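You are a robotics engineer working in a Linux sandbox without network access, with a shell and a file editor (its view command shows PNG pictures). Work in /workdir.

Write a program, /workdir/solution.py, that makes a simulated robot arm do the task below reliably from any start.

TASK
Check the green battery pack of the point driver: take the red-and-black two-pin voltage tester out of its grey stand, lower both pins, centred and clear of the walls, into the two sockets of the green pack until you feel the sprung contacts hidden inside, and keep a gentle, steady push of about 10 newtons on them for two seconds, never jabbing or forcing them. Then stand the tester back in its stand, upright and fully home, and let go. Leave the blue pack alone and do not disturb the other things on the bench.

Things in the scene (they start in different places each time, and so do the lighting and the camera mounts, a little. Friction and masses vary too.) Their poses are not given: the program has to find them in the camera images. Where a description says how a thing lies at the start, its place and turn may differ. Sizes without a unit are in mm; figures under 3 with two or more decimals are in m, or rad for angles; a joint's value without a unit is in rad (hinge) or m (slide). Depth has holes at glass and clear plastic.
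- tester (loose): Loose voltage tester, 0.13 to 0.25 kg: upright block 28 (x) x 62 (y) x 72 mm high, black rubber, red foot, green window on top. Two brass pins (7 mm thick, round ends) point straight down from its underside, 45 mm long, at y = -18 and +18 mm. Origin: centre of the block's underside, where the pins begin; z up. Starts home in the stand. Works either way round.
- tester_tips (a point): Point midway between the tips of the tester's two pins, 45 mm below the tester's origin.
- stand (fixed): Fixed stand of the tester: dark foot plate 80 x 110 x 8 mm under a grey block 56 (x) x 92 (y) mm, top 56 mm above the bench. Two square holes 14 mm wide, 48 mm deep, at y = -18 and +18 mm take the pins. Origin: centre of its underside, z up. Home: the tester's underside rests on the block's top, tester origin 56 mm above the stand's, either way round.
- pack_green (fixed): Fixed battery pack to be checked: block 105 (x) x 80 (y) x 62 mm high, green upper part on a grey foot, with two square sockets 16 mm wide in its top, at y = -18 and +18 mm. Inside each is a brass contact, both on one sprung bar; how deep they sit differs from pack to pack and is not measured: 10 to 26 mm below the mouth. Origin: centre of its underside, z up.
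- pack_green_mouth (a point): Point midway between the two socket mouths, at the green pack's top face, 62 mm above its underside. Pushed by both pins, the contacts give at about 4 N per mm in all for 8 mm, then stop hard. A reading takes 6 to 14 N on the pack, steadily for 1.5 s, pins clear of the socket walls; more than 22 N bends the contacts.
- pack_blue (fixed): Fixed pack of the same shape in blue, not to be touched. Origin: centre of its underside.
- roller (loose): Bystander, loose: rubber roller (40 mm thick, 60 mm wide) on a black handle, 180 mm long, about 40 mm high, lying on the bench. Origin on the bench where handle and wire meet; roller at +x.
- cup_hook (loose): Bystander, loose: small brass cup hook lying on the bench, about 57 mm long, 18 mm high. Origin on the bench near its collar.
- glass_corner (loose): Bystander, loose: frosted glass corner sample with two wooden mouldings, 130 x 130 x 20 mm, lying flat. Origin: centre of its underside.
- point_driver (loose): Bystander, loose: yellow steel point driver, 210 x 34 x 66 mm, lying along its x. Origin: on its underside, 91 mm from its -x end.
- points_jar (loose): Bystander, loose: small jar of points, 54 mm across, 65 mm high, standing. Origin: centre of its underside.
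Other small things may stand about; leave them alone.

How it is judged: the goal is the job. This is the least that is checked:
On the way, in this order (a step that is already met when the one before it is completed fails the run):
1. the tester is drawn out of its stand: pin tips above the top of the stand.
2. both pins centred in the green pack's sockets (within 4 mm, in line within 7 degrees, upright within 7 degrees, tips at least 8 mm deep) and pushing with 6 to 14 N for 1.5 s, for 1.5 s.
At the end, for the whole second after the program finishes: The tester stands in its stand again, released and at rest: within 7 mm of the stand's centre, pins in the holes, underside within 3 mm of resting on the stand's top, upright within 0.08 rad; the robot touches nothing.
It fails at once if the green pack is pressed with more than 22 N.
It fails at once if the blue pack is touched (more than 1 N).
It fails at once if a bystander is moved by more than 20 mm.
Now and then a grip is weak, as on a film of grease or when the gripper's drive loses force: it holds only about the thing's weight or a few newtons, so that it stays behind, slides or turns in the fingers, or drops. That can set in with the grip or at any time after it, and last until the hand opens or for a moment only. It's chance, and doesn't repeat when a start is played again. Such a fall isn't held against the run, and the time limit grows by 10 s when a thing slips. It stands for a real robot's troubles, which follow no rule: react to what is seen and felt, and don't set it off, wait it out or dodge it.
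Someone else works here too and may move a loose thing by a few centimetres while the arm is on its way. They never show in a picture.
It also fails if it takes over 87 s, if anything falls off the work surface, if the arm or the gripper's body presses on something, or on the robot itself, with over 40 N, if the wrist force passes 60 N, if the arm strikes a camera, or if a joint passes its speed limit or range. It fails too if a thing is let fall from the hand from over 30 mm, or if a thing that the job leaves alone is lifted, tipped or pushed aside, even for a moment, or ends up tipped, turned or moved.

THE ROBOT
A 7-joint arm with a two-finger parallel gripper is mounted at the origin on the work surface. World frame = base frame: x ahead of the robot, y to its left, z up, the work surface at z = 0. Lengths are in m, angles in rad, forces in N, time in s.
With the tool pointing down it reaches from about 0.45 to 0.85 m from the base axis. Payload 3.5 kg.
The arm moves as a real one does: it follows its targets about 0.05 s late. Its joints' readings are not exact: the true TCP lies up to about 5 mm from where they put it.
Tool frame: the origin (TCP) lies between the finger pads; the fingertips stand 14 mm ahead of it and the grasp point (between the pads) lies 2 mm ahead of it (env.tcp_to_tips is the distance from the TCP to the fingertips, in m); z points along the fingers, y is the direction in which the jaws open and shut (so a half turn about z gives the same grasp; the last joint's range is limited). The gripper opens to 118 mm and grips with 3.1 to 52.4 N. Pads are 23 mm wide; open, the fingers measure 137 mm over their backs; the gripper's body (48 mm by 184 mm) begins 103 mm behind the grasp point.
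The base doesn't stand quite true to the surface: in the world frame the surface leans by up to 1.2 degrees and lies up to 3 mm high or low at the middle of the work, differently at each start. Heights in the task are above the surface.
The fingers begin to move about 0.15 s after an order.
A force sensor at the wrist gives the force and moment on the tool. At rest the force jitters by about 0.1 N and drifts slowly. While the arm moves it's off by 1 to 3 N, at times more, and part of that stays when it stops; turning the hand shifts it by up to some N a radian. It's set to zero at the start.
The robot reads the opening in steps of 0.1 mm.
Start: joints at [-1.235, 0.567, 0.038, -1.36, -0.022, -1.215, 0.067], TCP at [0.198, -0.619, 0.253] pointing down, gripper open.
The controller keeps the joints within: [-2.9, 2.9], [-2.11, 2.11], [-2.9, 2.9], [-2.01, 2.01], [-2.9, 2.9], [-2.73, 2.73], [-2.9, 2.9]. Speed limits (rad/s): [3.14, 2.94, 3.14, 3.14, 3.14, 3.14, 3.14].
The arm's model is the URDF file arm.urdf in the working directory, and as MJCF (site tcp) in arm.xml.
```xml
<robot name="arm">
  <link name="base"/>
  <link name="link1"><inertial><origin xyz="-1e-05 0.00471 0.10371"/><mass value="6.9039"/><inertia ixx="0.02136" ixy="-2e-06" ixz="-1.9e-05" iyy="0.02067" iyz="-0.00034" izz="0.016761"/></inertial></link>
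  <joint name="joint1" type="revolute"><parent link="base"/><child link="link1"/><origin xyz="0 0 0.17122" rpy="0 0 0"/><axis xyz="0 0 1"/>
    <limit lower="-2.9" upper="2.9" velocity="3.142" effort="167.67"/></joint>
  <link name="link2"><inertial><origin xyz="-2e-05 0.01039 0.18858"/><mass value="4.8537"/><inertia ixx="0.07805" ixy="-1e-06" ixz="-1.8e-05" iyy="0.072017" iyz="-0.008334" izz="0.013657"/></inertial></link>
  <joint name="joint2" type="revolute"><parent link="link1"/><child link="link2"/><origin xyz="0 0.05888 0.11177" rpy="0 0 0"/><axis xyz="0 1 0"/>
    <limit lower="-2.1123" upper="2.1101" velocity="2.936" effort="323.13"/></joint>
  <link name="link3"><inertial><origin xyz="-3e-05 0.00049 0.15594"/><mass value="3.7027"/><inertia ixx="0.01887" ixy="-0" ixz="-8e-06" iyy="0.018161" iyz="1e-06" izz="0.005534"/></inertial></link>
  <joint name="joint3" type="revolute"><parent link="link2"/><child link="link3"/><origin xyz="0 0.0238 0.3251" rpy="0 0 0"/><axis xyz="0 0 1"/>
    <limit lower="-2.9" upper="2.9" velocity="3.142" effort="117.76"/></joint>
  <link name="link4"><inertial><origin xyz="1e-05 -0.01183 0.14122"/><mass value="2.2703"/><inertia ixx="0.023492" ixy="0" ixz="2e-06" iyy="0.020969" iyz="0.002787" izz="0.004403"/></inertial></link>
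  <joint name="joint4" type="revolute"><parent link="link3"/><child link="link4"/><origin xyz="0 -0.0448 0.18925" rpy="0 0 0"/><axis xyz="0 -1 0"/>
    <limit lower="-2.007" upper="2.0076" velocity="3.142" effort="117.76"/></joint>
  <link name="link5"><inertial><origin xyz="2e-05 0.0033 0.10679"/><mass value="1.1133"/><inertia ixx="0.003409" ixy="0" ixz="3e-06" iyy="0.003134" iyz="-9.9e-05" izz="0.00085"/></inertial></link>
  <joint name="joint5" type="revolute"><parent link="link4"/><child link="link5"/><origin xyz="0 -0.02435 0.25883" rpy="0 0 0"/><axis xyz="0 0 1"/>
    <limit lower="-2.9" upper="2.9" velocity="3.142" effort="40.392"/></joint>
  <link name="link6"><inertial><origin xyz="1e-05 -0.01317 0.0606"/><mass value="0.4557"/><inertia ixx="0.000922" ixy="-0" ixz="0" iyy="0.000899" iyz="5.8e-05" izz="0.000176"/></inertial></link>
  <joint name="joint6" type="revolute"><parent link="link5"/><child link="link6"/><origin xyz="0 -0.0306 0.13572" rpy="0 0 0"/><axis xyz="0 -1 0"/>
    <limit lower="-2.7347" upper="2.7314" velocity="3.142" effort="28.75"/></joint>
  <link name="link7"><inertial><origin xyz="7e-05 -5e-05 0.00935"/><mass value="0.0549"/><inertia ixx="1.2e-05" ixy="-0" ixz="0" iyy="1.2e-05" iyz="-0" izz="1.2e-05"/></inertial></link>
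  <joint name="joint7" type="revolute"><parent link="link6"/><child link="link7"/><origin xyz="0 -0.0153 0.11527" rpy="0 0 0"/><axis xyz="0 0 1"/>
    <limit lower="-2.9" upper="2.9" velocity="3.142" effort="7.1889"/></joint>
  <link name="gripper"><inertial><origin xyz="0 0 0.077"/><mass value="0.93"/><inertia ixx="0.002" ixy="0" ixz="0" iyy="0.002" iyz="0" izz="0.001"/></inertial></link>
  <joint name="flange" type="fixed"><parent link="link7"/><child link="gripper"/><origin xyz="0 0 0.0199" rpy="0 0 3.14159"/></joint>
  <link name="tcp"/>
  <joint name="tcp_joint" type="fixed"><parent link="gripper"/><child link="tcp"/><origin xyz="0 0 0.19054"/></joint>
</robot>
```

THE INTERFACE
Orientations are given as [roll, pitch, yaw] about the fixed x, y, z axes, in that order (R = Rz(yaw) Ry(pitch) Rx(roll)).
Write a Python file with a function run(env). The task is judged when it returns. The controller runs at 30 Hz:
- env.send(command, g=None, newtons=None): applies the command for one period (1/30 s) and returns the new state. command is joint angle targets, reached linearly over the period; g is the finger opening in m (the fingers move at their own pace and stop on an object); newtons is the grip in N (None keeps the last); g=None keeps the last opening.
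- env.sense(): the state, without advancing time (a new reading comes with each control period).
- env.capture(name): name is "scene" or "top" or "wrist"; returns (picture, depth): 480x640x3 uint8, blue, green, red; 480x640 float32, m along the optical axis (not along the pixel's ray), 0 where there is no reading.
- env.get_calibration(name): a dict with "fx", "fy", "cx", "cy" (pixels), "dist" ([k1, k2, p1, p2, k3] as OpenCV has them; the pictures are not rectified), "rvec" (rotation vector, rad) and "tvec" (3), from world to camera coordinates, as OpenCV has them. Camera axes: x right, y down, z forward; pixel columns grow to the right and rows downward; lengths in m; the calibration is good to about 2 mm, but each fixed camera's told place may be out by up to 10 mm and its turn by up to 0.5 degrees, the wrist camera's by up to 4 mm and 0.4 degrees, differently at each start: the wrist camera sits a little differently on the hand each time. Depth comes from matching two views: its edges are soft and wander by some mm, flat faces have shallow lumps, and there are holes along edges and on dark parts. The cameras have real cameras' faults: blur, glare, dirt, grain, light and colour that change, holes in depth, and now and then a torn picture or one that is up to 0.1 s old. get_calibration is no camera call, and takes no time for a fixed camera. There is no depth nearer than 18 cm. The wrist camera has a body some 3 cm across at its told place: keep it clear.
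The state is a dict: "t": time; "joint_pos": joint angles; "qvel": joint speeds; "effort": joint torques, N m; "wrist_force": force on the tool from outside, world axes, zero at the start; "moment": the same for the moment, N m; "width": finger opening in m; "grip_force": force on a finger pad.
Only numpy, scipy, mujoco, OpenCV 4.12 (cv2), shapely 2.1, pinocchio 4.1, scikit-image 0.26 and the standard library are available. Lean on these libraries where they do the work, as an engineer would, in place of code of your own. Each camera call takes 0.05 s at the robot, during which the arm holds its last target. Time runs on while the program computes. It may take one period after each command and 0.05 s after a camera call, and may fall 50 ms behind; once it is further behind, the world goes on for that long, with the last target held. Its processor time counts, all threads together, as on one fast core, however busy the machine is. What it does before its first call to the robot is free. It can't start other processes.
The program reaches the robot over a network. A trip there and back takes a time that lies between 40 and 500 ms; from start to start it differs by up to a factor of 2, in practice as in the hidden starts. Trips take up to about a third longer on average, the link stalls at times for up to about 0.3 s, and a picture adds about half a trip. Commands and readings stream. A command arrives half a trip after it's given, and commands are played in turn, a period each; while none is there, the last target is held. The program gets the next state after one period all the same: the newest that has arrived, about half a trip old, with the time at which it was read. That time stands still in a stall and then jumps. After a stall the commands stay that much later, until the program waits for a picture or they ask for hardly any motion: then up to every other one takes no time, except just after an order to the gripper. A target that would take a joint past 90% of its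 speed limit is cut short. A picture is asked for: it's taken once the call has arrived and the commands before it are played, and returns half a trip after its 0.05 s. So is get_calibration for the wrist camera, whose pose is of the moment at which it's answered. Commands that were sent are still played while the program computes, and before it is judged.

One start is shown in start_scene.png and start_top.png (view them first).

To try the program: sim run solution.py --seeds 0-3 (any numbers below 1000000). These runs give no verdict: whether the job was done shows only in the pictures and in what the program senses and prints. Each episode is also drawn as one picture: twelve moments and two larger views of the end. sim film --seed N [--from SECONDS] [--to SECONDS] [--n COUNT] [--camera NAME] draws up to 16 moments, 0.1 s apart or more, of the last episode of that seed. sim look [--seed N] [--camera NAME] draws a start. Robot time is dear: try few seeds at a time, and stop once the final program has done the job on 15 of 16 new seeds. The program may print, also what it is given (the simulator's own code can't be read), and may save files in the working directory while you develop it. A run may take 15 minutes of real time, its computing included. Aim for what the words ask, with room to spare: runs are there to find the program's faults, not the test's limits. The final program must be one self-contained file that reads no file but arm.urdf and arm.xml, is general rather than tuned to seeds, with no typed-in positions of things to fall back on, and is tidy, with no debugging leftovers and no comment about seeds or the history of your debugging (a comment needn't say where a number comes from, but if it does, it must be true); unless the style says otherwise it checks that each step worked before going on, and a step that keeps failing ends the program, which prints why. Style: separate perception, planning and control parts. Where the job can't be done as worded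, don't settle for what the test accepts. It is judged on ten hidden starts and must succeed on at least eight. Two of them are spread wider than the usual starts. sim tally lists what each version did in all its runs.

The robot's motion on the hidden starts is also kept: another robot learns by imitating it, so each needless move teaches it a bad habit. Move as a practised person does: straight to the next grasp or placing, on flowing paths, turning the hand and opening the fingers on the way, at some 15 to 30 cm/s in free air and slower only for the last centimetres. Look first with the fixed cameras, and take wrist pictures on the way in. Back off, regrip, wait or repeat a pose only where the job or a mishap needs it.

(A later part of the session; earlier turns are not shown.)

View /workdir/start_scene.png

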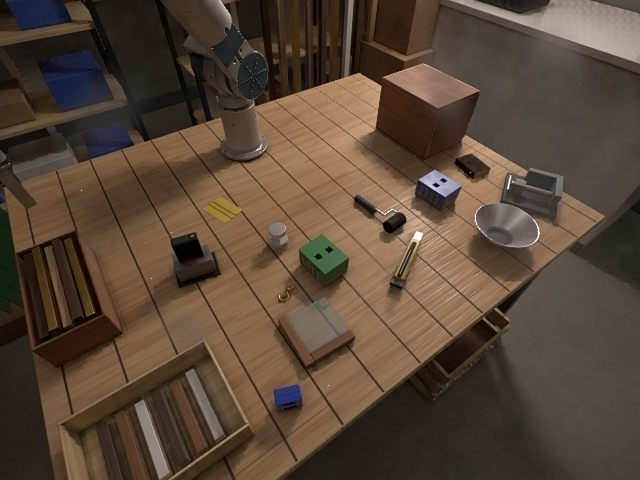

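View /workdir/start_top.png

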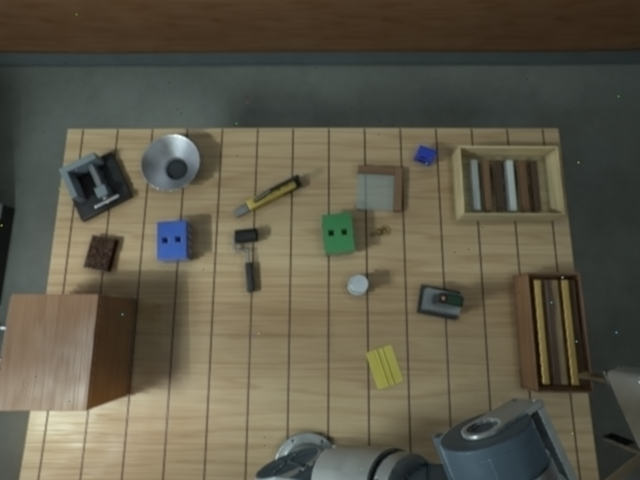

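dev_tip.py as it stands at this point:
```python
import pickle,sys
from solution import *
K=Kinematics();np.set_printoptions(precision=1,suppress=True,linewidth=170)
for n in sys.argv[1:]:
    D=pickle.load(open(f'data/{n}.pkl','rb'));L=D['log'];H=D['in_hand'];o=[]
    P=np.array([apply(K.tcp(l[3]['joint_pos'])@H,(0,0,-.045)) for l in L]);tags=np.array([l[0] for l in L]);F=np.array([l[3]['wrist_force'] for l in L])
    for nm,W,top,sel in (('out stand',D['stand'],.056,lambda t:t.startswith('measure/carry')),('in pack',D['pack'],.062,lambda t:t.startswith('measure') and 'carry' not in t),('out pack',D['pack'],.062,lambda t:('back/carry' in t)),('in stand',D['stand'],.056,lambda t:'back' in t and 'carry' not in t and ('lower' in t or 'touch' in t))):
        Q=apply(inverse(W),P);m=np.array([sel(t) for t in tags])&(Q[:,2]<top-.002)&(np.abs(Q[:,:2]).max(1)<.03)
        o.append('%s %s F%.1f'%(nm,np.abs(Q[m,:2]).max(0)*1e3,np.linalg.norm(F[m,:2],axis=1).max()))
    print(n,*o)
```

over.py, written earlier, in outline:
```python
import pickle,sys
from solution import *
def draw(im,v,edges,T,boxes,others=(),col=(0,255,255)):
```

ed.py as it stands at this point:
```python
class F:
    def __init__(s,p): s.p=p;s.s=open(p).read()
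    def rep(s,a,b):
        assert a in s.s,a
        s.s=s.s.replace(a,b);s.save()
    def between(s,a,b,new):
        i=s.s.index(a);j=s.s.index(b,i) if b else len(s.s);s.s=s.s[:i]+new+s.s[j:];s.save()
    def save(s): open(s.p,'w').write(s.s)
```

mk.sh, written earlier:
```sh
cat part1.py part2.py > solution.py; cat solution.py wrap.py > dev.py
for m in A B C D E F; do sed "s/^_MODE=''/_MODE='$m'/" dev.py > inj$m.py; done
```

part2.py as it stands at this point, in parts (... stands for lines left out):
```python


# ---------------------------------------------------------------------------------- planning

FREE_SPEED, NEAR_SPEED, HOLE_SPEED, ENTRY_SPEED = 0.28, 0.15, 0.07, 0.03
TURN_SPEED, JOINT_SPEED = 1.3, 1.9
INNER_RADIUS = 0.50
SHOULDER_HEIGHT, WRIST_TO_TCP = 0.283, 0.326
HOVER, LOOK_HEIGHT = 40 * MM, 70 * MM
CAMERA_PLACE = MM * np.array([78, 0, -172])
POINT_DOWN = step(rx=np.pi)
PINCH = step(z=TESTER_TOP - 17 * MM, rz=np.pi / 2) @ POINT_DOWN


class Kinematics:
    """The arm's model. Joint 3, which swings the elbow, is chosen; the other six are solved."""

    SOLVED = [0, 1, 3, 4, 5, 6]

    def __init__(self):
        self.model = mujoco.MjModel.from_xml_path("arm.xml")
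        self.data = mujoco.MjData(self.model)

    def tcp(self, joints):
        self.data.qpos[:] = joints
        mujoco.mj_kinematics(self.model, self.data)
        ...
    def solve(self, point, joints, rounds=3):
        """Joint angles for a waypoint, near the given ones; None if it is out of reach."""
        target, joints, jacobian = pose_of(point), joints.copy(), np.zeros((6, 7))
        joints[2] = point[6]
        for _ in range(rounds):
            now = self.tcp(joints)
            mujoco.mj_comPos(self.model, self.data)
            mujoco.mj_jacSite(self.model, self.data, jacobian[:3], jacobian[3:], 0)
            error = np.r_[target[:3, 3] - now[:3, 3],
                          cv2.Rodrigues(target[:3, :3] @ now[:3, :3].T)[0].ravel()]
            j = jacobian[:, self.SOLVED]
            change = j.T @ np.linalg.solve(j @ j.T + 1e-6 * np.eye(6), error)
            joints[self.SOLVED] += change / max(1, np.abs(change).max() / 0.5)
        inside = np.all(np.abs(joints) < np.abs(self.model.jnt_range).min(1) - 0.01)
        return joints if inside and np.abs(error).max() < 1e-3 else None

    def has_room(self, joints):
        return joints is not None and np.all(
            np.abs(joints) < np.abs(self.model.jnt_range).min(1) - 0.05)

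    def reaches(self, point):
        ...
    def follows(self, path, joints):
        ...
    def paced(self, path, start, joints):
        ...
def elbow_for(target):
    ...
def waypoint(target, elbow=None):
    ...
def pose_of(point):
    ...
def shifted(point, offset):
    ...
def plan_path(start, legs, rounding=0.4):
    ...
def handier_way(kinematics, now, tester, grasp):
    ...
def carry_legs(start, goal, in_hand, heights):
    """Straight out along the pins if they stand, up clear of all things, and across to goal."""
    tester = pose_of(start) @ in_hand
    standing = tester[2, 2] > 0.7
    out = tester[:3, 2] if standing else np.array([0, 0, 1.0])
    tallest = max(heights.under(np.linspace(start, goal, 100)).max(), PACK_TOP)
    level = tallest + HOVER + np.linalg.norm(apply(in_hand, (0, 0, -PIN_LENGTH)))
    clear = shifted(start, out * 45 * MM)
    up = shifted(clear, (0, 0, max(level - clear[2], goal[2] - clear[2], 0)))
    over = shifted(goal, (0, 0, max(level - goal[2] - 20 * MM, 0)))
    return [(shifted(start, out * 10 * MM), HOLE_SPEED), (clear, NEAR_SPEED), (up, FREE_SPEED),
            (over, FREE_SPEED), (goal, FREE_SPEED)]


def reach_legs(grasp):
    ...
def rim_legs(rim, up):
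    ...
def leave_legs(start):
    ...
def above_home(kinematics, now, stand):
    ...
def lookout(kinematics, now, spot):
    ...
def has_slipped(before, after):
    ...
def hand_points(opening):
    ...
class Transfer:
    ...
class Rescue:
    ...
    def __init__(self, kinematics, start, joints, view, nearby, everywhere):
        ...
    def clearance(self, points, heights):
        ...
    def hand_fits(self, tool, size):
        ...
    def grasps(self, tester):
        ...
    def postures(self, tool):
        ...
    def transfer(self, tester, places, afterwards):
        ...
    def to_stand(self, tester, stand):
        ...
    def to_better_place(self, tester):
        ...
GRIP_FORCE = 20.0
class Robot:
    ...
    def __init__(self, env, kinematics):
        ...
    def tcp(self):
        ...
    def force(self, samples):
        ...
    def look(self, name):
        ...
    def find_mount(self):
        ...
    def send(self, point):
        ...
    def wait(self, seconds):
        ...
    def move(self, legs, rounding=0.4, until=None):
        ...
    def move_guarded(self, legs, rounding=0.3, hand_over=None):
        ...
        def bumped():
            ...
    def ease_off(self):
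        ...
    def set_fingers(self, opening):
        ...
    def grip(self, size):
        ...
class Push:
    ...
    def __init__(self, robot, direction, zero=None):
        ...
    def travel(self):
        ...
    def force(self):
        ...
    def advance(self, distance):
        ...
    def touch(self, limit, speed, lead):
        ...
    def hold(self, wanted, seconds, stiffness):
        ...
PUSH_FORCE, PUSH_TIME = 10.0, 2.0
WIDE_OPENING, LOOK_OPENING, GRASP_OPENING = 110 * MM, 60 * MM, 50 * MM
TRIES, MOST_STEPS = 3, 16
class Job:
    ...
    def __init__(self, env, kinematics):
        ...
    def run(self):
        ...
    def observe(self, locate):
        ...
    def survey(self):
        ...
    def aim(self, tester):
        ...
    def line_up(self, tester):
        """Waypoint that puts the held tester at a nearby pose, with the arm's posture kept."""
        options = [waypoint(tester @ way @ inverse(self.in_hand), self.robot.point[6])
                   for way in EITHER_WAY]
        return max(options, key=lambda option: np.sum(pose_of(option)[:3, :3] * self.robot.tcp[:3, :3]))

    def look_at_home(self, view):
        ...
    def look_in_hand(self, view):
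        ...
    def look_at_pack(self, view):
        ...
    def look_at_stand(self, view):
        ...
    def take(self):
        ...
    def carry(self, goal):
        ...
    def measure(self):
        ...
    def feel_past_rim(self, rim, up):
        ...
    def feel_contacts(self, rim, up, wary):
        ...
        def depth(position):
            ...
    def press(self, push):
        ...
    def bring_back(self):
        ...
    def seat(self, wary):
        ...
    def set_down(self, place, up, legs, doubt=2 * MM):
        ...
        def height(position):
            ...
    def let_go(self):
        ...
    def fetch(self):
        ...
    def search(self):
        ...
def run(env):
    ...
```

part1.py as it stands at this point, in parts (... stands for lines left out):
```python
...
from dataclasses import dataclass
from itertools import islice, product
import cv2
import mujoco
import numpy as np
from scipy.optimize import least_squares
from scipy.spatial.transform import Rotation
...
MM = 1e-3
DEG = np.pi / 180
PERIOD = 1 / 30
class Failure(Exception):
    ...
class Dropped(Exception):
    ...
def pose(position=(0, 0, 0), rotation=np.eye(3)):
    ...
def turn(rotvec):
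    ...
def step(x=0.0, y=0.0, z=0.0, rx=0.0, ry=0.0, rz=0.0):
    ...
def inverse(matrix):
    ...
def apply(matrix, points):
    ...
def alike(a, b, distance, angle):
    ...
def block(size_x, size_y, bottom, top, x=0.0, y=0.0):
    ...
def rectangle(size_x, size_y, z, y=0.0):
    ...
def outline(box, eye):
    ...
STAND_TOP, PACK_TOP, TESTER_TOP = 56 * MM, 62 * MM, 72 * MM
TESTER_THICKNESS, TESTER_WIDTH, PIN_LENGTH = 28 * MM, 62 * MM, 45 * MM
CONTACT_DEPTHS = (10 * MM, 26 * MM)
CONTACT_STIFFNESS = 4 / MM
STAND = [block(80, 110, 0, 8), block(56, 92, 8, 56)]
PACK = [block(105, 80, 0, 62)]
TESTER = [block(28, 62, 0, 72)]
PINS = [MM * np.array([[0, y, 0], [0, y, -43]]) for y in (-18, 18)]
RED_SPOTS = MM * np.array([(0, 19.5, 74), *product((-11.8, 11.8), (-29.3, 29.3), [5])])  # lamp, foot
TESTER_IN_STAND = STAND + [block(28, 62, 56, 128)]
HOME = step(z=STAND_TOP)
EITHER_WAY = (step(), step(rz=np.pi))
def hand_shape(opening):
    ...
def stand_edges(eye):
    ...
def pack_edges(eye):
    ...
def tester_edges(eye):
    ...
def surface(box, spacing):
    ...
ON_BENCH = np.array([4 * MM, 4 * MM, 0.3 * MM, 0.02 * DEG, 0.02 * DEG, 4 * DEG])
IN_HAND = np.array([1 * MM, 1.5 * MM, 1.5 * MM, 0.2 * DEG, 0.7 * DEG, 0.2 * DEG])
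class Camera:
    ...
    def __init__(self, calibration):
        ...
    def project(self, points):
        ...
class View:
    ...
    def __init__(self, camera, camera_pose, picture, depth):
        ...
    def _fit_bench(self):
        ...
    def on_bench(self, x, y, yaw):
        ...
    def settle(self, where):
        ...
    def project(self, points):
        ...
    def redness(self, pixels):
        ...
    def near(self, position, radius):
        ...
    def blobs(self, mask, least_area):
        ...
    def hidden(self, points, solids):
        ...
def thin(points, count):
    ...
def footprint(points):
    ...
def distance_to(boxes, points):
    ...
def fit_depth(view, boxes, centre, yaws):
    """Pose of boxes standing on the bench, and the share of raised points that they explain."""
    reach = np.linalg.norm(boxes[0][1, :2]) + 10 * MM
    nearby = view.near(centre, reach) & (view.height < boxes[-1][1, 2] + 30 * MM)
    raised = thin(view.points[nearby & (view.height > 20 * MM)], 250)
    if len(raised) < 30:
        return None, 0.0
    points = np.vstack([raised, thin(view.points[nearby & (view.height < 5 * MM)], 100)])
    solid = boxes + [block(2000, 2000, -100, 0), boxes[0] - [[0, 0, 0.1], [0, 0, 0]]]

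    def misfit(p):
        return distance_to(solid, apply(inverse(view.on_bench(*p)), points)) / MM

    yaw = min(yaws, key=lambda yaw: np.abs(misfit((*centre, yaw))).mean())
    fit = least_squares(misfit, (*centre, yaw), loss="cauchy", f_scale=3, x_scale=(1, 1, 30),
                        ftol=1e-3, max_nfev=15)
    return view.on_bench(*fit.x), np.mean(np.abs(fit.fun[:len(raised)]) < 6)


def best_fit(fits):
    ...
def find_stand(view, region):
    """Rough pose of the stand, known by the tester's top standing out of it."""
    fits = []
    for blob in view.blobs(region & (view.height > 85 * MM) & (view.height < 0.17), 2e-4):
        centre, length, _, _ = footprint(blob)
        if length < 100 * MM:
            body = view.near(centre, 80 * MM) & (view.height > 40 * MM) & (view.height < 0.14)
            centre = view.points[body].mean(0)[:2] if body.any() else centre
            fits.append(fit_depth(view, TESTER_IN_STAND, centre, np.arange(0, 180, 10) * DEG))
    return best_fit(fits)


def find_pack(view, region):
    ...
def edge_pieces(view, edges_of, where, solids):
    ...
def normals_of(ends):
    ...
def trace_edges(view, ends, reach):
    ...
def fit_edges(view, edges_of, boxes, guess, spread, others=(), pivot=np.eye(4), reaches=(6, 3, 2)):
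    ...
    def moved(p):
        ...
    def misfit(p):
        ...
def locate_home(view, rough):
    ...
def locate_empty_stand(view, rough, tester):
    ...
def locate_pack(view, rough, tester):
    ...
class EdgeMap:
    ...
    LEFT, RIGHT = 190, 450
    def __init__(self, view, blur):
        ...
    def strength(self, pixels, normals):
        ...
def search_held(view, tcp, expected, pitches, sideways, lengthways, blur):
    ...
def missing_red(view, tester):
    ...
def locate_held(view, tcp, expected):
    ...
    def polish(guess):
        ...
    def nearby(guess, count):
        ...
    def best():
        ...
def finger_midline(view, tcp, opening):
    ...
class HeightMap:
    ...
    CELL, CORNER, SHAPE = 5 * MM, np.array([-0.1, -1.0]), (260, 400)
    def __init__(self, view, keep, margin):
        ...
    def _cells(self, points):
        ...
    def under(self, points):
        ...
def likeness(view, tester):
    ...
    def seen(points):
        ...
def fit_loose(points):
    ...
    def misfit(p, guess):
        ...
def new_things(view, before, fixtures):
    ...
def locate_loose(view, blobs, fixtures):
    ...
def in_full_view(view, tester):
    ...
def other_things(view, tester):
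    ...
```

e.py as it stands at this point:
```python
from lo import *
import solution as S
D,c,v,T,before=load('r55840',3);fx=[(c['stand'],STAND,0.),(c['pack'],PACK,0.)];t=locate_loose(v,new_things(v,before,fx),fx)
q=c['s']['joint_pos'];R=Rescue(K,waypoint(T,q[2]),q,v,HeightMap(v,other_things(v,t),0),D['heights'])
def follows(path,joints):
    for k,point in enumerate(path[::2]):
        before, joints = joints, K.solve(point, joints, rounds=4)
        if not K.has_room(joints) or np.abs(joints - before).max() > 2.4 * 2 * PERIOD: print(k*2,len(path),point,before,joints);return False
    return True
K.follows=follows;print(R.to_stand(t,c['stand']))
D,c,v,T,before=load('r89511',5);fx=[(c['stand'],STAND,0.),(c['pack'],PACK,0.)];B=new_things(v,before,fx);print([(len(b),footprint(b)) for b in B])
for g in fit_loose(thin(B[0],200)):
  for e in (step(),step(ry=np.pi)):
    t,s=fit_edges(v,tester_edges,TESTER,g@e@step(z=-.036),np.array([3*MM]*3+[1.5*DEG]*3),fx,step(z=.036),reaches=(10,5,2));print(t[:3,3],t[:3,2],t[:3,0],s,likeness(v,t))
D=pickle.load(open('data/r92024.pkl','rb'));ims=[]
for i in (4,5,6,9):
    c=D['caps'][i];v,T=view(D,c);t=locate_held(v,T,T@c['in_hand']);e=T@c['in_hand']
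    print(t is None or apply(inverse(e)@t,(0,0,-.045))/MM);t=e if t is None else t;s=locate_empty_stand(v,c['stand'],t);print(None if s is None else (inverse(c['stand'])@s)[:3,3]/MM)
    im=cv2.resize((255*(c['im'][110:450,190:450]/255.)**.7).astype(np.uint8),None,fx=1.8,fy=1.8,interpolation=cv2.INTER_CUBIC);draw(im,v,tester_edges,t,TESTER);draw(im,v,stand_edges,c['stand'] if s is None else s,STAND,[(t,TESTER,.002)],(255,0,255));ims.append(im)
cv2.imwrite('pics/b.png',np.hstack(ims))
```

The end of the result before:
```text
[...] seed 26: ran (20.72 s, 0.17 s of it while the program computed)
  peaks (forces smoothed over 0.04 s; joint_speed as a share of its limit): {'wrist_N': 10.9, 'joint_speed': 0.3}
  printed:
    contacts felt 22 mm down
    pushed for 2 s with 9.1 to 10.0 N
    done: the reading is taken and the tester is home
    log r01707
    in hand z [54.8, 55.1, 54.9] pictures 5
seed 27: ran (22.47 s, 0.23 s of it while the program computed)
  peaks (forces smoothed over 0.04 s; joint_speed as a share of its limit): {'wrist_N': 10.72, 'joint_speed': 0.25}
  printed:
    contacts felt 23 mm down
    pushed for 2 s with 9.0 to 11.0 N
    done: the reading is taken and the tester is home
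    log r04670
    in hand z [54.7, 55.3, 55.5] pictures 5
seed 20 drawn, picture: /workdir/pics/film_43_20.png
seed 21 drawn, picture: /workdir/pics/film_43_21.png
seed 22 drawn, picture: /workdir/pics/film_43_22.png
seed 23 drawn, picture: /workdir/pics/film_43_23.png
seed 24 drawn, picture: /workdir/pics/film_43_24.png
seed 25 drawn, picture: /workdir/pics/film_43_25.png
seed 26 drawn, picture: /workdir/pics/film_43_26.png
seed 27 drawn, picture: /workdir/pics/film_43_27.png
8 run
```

```bash
cd /workdir; python plot.py r57604 r25238 r56731; python dev_tip.py r82397 r57604 r17199 r56731 r88747 r25238 r01707 r04670; cat > e.py <<'E'
from over import *
np.set_printoptions(precision=2,suppress=True,linewidth=170)
for n in 'r82397 r57604 r17199 r56731 r88747 r25238 r01707 r04670'.split():
    D=pickle.load(open(f'data/{n}.pkl','rb'));c=D['caps'][-1];v,T=view(D,c);s,t=locate_home(v,c['stand']);print(n,(inverse(s)@t)[:3,3]/MM,D['stand'][:2,3],D['pack'][:2,3],round(np.degrees(np.arctan(s[1,0]/s[0,0]))))
v=View(Camera(D['cal']['top']),Camera(D['cal']['top']).pose,D['caps'][0]['im'],D['caps'][0]['d'])
now=waypoint(K.tcp(D['log'][0][1]))
for r in (.37,.39,.41,.45,.6,.8,.85):
    bad=0;N=0
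    for b in (-.9,0,.8):
        for y in np.arange(0,180,15)*DEG:
            N+=1
            try:
                st=v.on_bench(r*np.cos(b),r*np.sin(b),y);a=above_home(K,now,st);bad+=not K.follows(plan_path(now,[(a,.28),(shifted(a,(0,0,-.075)),.1),(shifted(a,(0,0,.03)),.1)]),D['log'][0][1])
            except Failure: bad+=1
    print(r,bad,N)
E
python e.py
```

View /workdir/pics/a.png

```text
r82397 out stand [4.  1.6] F2.5 in pack [0.2 0.3] F2.4 out pack [4.5 0.4] F2.4 in stand [0.6 0.7] F2.4
r57604 out stand [2.  4.6] F1.9 in pack [0.3 0.5] F1.7 out pack [4.1 0.7] F2.6 in stand [0.9 0.9] F1.5
r17199 out stand [4.4 2.2] F2.1 in pack [0.4 0.4] F2.1 out pack [4.  3.3] F2.6 in stand [0.9 1.1] F4.0
r56731 out stand [2.2 0.5] F2.4 in pack [0.2 0.8] F1.6 out pack [1.6 0.8] F3.2 in stand [0.6 0.3] F1.2
r88747 out stand [2.6 2.9] F1.5 in pack [0.3 0.2] F1.7 out pack [4.  1.1] F2.4 in stand [0.7 0.6] F1.3
r25238 out stand [3.2 4.8] F2.6 in pack [0.2 0.5] F1.6 out pack [3.9 2.7] F3.1 in stand [0.4 0.8] F2.6
r01707 out stand [2.7 0.9] F2.9 in pack [0.3 0.3] F1.7 out pack [3.6 4.3] F2.7 in stand [1.  0.7] F2.5
r04670 out stand [2.8 2.8] F1.3 in pack [0.3 0.6] F2.6 out pack [4.2 1.9] F2.6 in stand [1.6 0.8] F1.9
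r82397 [ 0.14  0.32 55.99] [ 0.48 -0.41] [0.67 0.23] 2
r57604 [ 0.14 -0.68 55.93] [0.63 0.2 ] [ 0.6  -0.34] -21
r17199 [ 0.42  0.63 55.89] [0.5  0.24] [ 0.51 -0.29] 9
r56731 [ 0.86 -0.52 55.9 ] [ 0.54 -0.39] [ 0.53 -0.  ] -20
r88747 [-0.11 -0.32 55.93] [ 0.49 -0.35] [ 0.6  -0.06] 1
r25238 [-0.    1.34 56.01] [0.43 0.3 ] [0.43 0.03] -6
r01707 [ 0.03 -0.65 55.93] [0.64 0.05] [0.5  0.29] 11
r04670 [ 0.11  0.46 55.85] [ 0.49 -0.4 ] [0.58 0.12] -9
0.37 36 36
0.39 36 36
0.41 0 36
0.45 0 36
0.6 0 36
0.8 0 36
0.85 0 36
```

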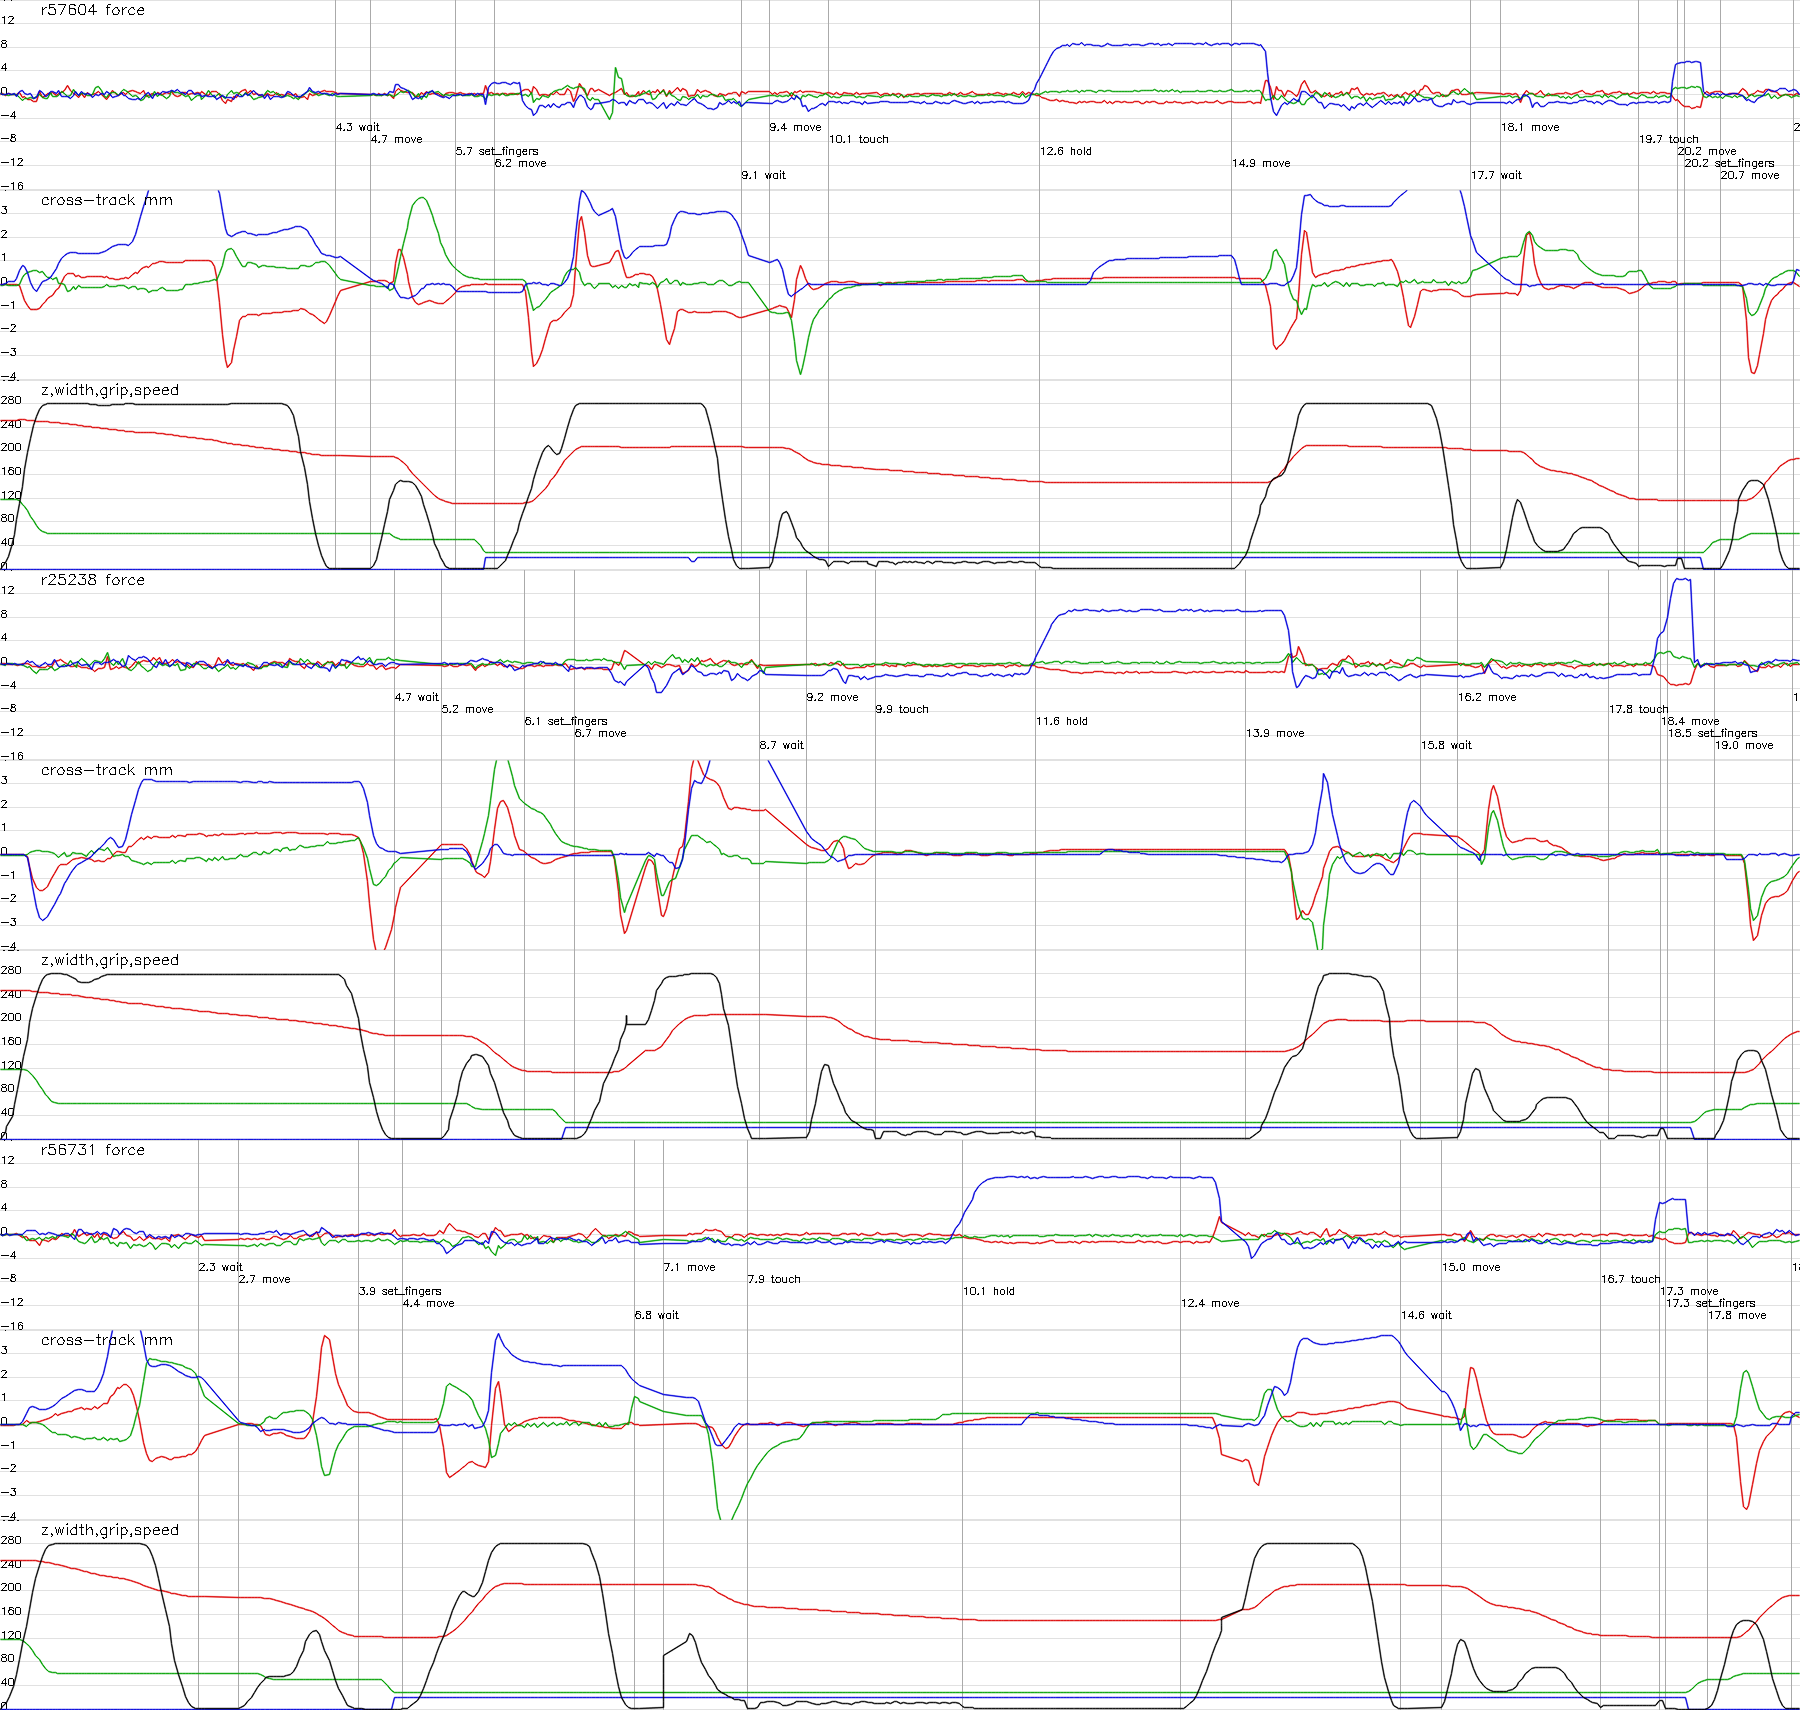

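```bash
cd /workdir; python - <<'E'
from ed import F
f=F('part2.py')
f.rep("clear = shifted(start, out * 45 * MM)","clear = shifted(start, out * 55 * MM)")
f.rep("(clear, NEAR_SPEED), (up, FREE_SPEED),","(clear, NEAR_SPEED), (up, RISE_SPEED),")
f.rep("FREE_SPEED, NEAR_SPEED, HOLE_SPEED, ENTRY_SPEED = 0.28, 0.15, 0.07, 0.03","FREE_SPEED, RISE_SPEED, NEAR_SPEED, HOLE_SPEED, ENTRY_SPEED = 0.28, 0.2, 0.15, 0.07, 0.03")
f.rep("0, 1.45)","0, 1.65)")
f.rep(".min(1) - 0.05)",".min(1) - ROOM)")
f.rep("    SOLVED = [0, 1, 3, 4, 5, 6]\n","    SOLVED = [0, 1, 3, 4, 5, 6]\n    ROOM = np.array([0.1, 0.1, 0.1, 0.025, 0.1, 0.1, 0.12])  # left for corrections at each range's end\n")
f.rep("- ROOM)","- self.ROOM)")
f.rep(".min(1) - 0.01)",".min(1) - 0.012)")
E
sh mk.sh; sed -i 's/(.37,.39,.41,.45,.6,.8,.85)/(.385,.39,.395,.40,.45,.6,.85)/' e.py; cat >> e.py <<'E'
for n in 'r82397 r57604 r17199 r56731 r88747 r25238 r01707 r04670 r19626 r89511 r19608'.split():
    D=pickle.load(open(f'data/{n}.pkl','rb'));W=D['caps'];y=lambda a,b:round((np.degrees(np.arctan2(*(inverse(a)@b)[1::-1,0]))+90)%180-90,1)
    print(n,(W[1]['stand']-W[2]['stand'])[:3,3]/MM,y(W[1]['stand'],W[2]['stand']),(W[2]['pack']-D['pack'])[:3,3]/MM,y(W[2]['pack'],D['pack']))
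E
python e.py | tail -18; (sim run injA.py --seeds 20-22; sim run injE.py --seeds 11;  sim run injD.py --seeds 9; sim run injD.py --seeds 24) | grep -v '^[0-9] run'
```

```text
0.385 36 36
0.39 36 36
0.395 0 36
0.4 0 36
0.45 0 36
0.6 0 36
0.85 0 36
r82397 [-4.83 -3.23  9.06] -0.7 [-0.65 -5.12 -5.18] -0.1
r57604 [7.36 8.59 9.16] -1.6 [-2.23  0.52 -4.09] 2.4
r17199 [-4.56 -6.84  3.77] 2.0 [-2.95  4.69 -0.75] 0.3
r56731 [-15.43   0.73  -3.89] 37.8 [10.65 -8.36 -0.34] 0.7
r88747 [-13.48  15.91  -7.49] -4.5 [2.68 0.81 1.05] 1.4
r25238 [-14.7   -6.42  -8.73] -0.9 [2.89 6.17 1.68] -1.4
r01707 [-14.71  -3.4   -3.94] 0.2 [-0.05  0.14  1.21] 1.8
r04670 [ 3.97 -0.95  4.26] 1.1 [ 0.37 -2.87 -3.83] -1.8
r19626 [-1.28  4.32 -4.  ] 0.4 [-2.37  3.08 -2.24] -2.7
r89511 [-16.21  -2.11  -0.57] 3.7 [ 0.75 -5.71  0.56] 1.4
r19608 [-5.65 -6.88  6.78] 5.2 [ 0.14  2.68 -0.03] -0.1
seed 20: ran (44.33 s, 1.59 s of it while the program computed)
  peaks (forces smoothed over 0.04 s; joint_speed as a share of its limit): {'wrist_N': 10.53, 'joint_speed': 0.55}
  printed:
    the tester slipped out of the fingers
    picking the tester up
    contacts felt 24 mm down
    pushed for 2 s with 9.0 to 9.4 N
    done: the reading is taken and the tester is home
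    log r82397
    in hand z [54.8, 54.8, 33.8, 33.5, 55.0, 51.6, 52.0] pictures 9
seed 21: ran (59.83 s, 2.61 s of it while the program computed)
  peaks (forces smoothed over 0.04 s; joint_speed as a share of its limit): {'wrist_N': 17.47, 'joint_speed': 0.58}
  printed:
    the tester slipped out of the fingers
    picking the tester up to turn it round
    picking the tester up
    contacts felt 24 mm down
    pushed for 2 s with 9.0 to 10.1 N
    done: the reading is taken and the tester is home
    log r57604
    in hand z [54.6, 54.6, 21.3, 37.8, 36.8, 54.7, 52.8, 52.7] pictures 10
seed 22: ran (51.29 s, 2.49 s of it while the program computed)
  peaks (forces smoothed over 0.04 s; joint_speed as a share of its limit): {'wrist_N': 14.53, 'joint_speed': 0.57}
  printed:
    the tester slipped out of the fingers
    picking the tester up
    contacts felt 26 mm down
    pushed for 2 s with 9.4 to 10.4 N
    done: the reading is taken and the tester is home
    log r17199
    in hand z [54.7, 54.7, 54.7, 54.7, 29.7, 26.8, 26.6, 26.6, 54.8, 54.5, 54.9] pictures 13
seed 20 drawn, picture: /workdir/pics/film_46_20.png
seed 21 drawn, picture: /workdir/pics/film_46_21.png
seed 22 drawn, picture: /workdir/pics/film_46_22.png
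seed 11: ran (23.02 s, 0.91 s of it while the program computed)
  peaks (forces smoothed over 0.04 s; joint_speed as a share of its limit): {'wrist_N': 8.7, 'joint_speed': 0.27}
  printed:
    the tester slipped out of the fingers
    contacts felt 21 mm down
    pushed for 2 s with 9.4 to 10.5 N
    the tester slipped out of the fingers
    stopped: the tester lies where the hand cannot get at it
    log r89511
    low grip (5.0083, 3.2459907978773117, 'measure/carry/move') (5.75, 0.0, 'measure/carry/move') 0.0
    in hand z [54.7, 54.7, 56.6, 56.6] pictures 6
seed 11 drawn, picture: /workdir/pics/film_47_11.png
seed 9: ran (33.87 s, 1.23 s of it while the program computed)
  peaks (forces smoothed over 0.04 s; joint_speed as a share of its limit): {'wrist_N': 11.01, 'joint_speed': 0.58}
  printed:
    contacts felt 22 mm down
    pushed for 2 s with 9.8 to 10.2 N
    the tester slipped out of the fingers
    picking the tester up
    done: the reading is taken and the tester is home
    log r55840
    in hand z [54.7, 54.5, 42.6, 40.7] pictures 6
seed 9 drawn, picture: /workdir/pics/film_48_9.png
seed 24: ran (36.7 s, 1.25 s of it while the program computed)
  peaks (forces smoothed over 0.04 s; joint_speed as a share of its limit): {'wrist_N': 10.82, 'joint_speed': 0.46}
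  printed:
    contacts felt 22 mm down
    pushed for 2 s with 9.4 to 10.1 N
    the tester slipped out of the fingers
    picking the tester up
    done: the reading is taken and the tester is home
    log r88747
    in hand z [54.8, 55.0, 42.6, 41.9] pictures 6
seed 24 drawn, picture: /workdir/pics/film_49_24.png
```

```bash
cd /workdir; python - <<'E'
from ed import F
f=F('part1.py')
f.between("    yaw = min(yaws, key","    return view.on_bench(*fit.x)","""    fit = min((least_squares(misfit, (*centre, yaw), loss="cauchy", f_scale=3, x_scale=(1, 1, 30),
                             ftol=3e-3, max_nfev=15) for yaw in yaws), key=lambda fit: fit.cost)
""")
f.rep("np.arange(0, 180, 10) * DEG))","np.arange(0, 180, 45) * DEG))")
f=F('part2.py')
f.rep("""        return max(options, key=lambda option: np.sum(pose_of(option)[:3, :3] * self.robot.tcp[:3, :3]))
""","""        nearest = max(options, key=lambda option: np.sum(pose_of(option)[:3, :3] * self.robot.tcp[:3, :3]))
        reachable = self.kinematics.solve(nearest, self.robot.joints, rounds=8) is not None
        return nearest if reachable else self.aim(tester)
""")
E
sh mk.sh; cat > e.py <<'E'
import glob,time
from over import *
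np.set_printoptions(precision=1,suppress=True,linewidth=170)
y=lambda a,b:round((np.degrees(np.arctan2(*(inverse(a)@b)[1::-1,0]))+90)%180-90,1)
for f in sorted(glob.glob('data/r*.pkl')):
    D=pickle.load(open(f,'rb'));c=D['caps'][0];C=Camera(D['cal']['top']);t0=time.process_time();v=View(C,C.pose,c['im'],c['d']);b=v.near(np.zeros(2),.95)&(v.points[...,0]>.2);s=find_stand(v,b);p=find_pack(v,b)
    print(f,(s-D['stand'])[:3,3]/MM,y(s,D['stand']),y(p,D['pack']),round(time.process_time()-t0,3))
ims=[]
for n,i in (('r82397',7),('r82397',-2),('r57604',-3),('r17199',-3)):
    D=pickle.load(open(f'data/{n}.pkl','rb'));c=D['caps'][i];v,T=view(D,c);e=T@c['in_hand'];t=locate_held(v,T,e);print(c['tag'],apply(inverse(T)@e,(0,0,-.045))/MM,apply(inverse(T)@t,(0,0,-.045))/MM,cv2.Rodrigues((inverse(e)@t)[:3,:3])[0].ravel()/DEG)
    im=cv2.resize((255*(c['im'][110:450,190:450]/255.)**.7).astype(np.uint8),None,fx=1.8,fy=1.8,interpolation=cv2.INTER_CUBIC);draw(im,v,tester_edges,t,TESTER);ims.append(im)
cv2.imwrite('pics/b.png',np.hstack(ims))
E
OMP_NUM_THREADS=1 python e.py
```

View /workdir/pics/b.png

```text
data/r00241.pkl [-6.4 -4.7 -5.6] -1.8 -0.1 0.095
data/r00622.pkl [ 5.7 -2.8  2.4] -0.0 0.9 0.126
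data/r01707.pkl [-14.2  -3.6  -4.2] -0.1 1.0 0.113
data/r04670.pkl [ 4.6 -0.7  4.2] 1.0 -1.8 0.079
data/r17199.pkl [-4.8 -6.8  3.8] 1.8 0.4 0.09
data/r19608.pkl [-5.3 -6.9  7.1] 5.4 0.0 0.19
data/r19626.pkl [-0.7  3.9 -3.5] 0.6 -2.5 0.098
data/r25238.pkl [-14.3  -5.9  -8.9] -0.8 -1.4 0.131
data/r35439.pkl [-3.9 -6.1 -1.8] 0.4 2.4 0.142
data/r50673.pkl [-12.   -1.2  -8.9] 4.0 0.4 0.106
data/r55840.pkl [ 8.5 -0.3 -1.4] 0.2 -0.2 0.091
data/r56731.pkl [-7.6 -8.  -4. ] 3.9 0.7 0.102
data/r57604.pkl [5.6 6.7 8.9] -1.5 1.8 0.107
data/r61966.pkl [-3.1 -5.   1.9] -1.9 2.1 0.092
data/r64891.pkl [-3.7 -7.7  3.2] 1.1 0.3 0.134
data/r75443.pkl [-11.5  13.7  -6.9] -1.8 2.5 0.185
data/r82397.pkl [-4.3 -1.5  9.1] -0.6 -0.1 0.09
data/r88747.pkl [-12.3  14.7  -7.1] -4.0 1.5 0.095
data/r89511.pkl [-15.2  -2.   -0.6] 3.6 1.4 0.07
data/r92024.pkl [-2.6 -2.4  2.1] -0.9 0.2 0.097
data/r92610.pkl [ 2.5 -3.3 -0.9] -1.5 1.0 0.085
bring_back/seat/observe/look [-1.1  0.  96.6] [-0.9 -0.  97. ] [ 0.2  0.  -0. ]
bring_back/seat/observe/look [-1.1  0.  96.6] [-0.9 -0.  97. ] [ 0.2  0.  -0. ]
measure/observe/look [-0.  -0.  99.7] [ 1.8 -0.5 97.8] [-0.1  0.   0.1]
measure/observe/look [-0.6  0.1 99.8] [-0.5  0.4 99.5] [-0.2 -0.   0. ]
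```

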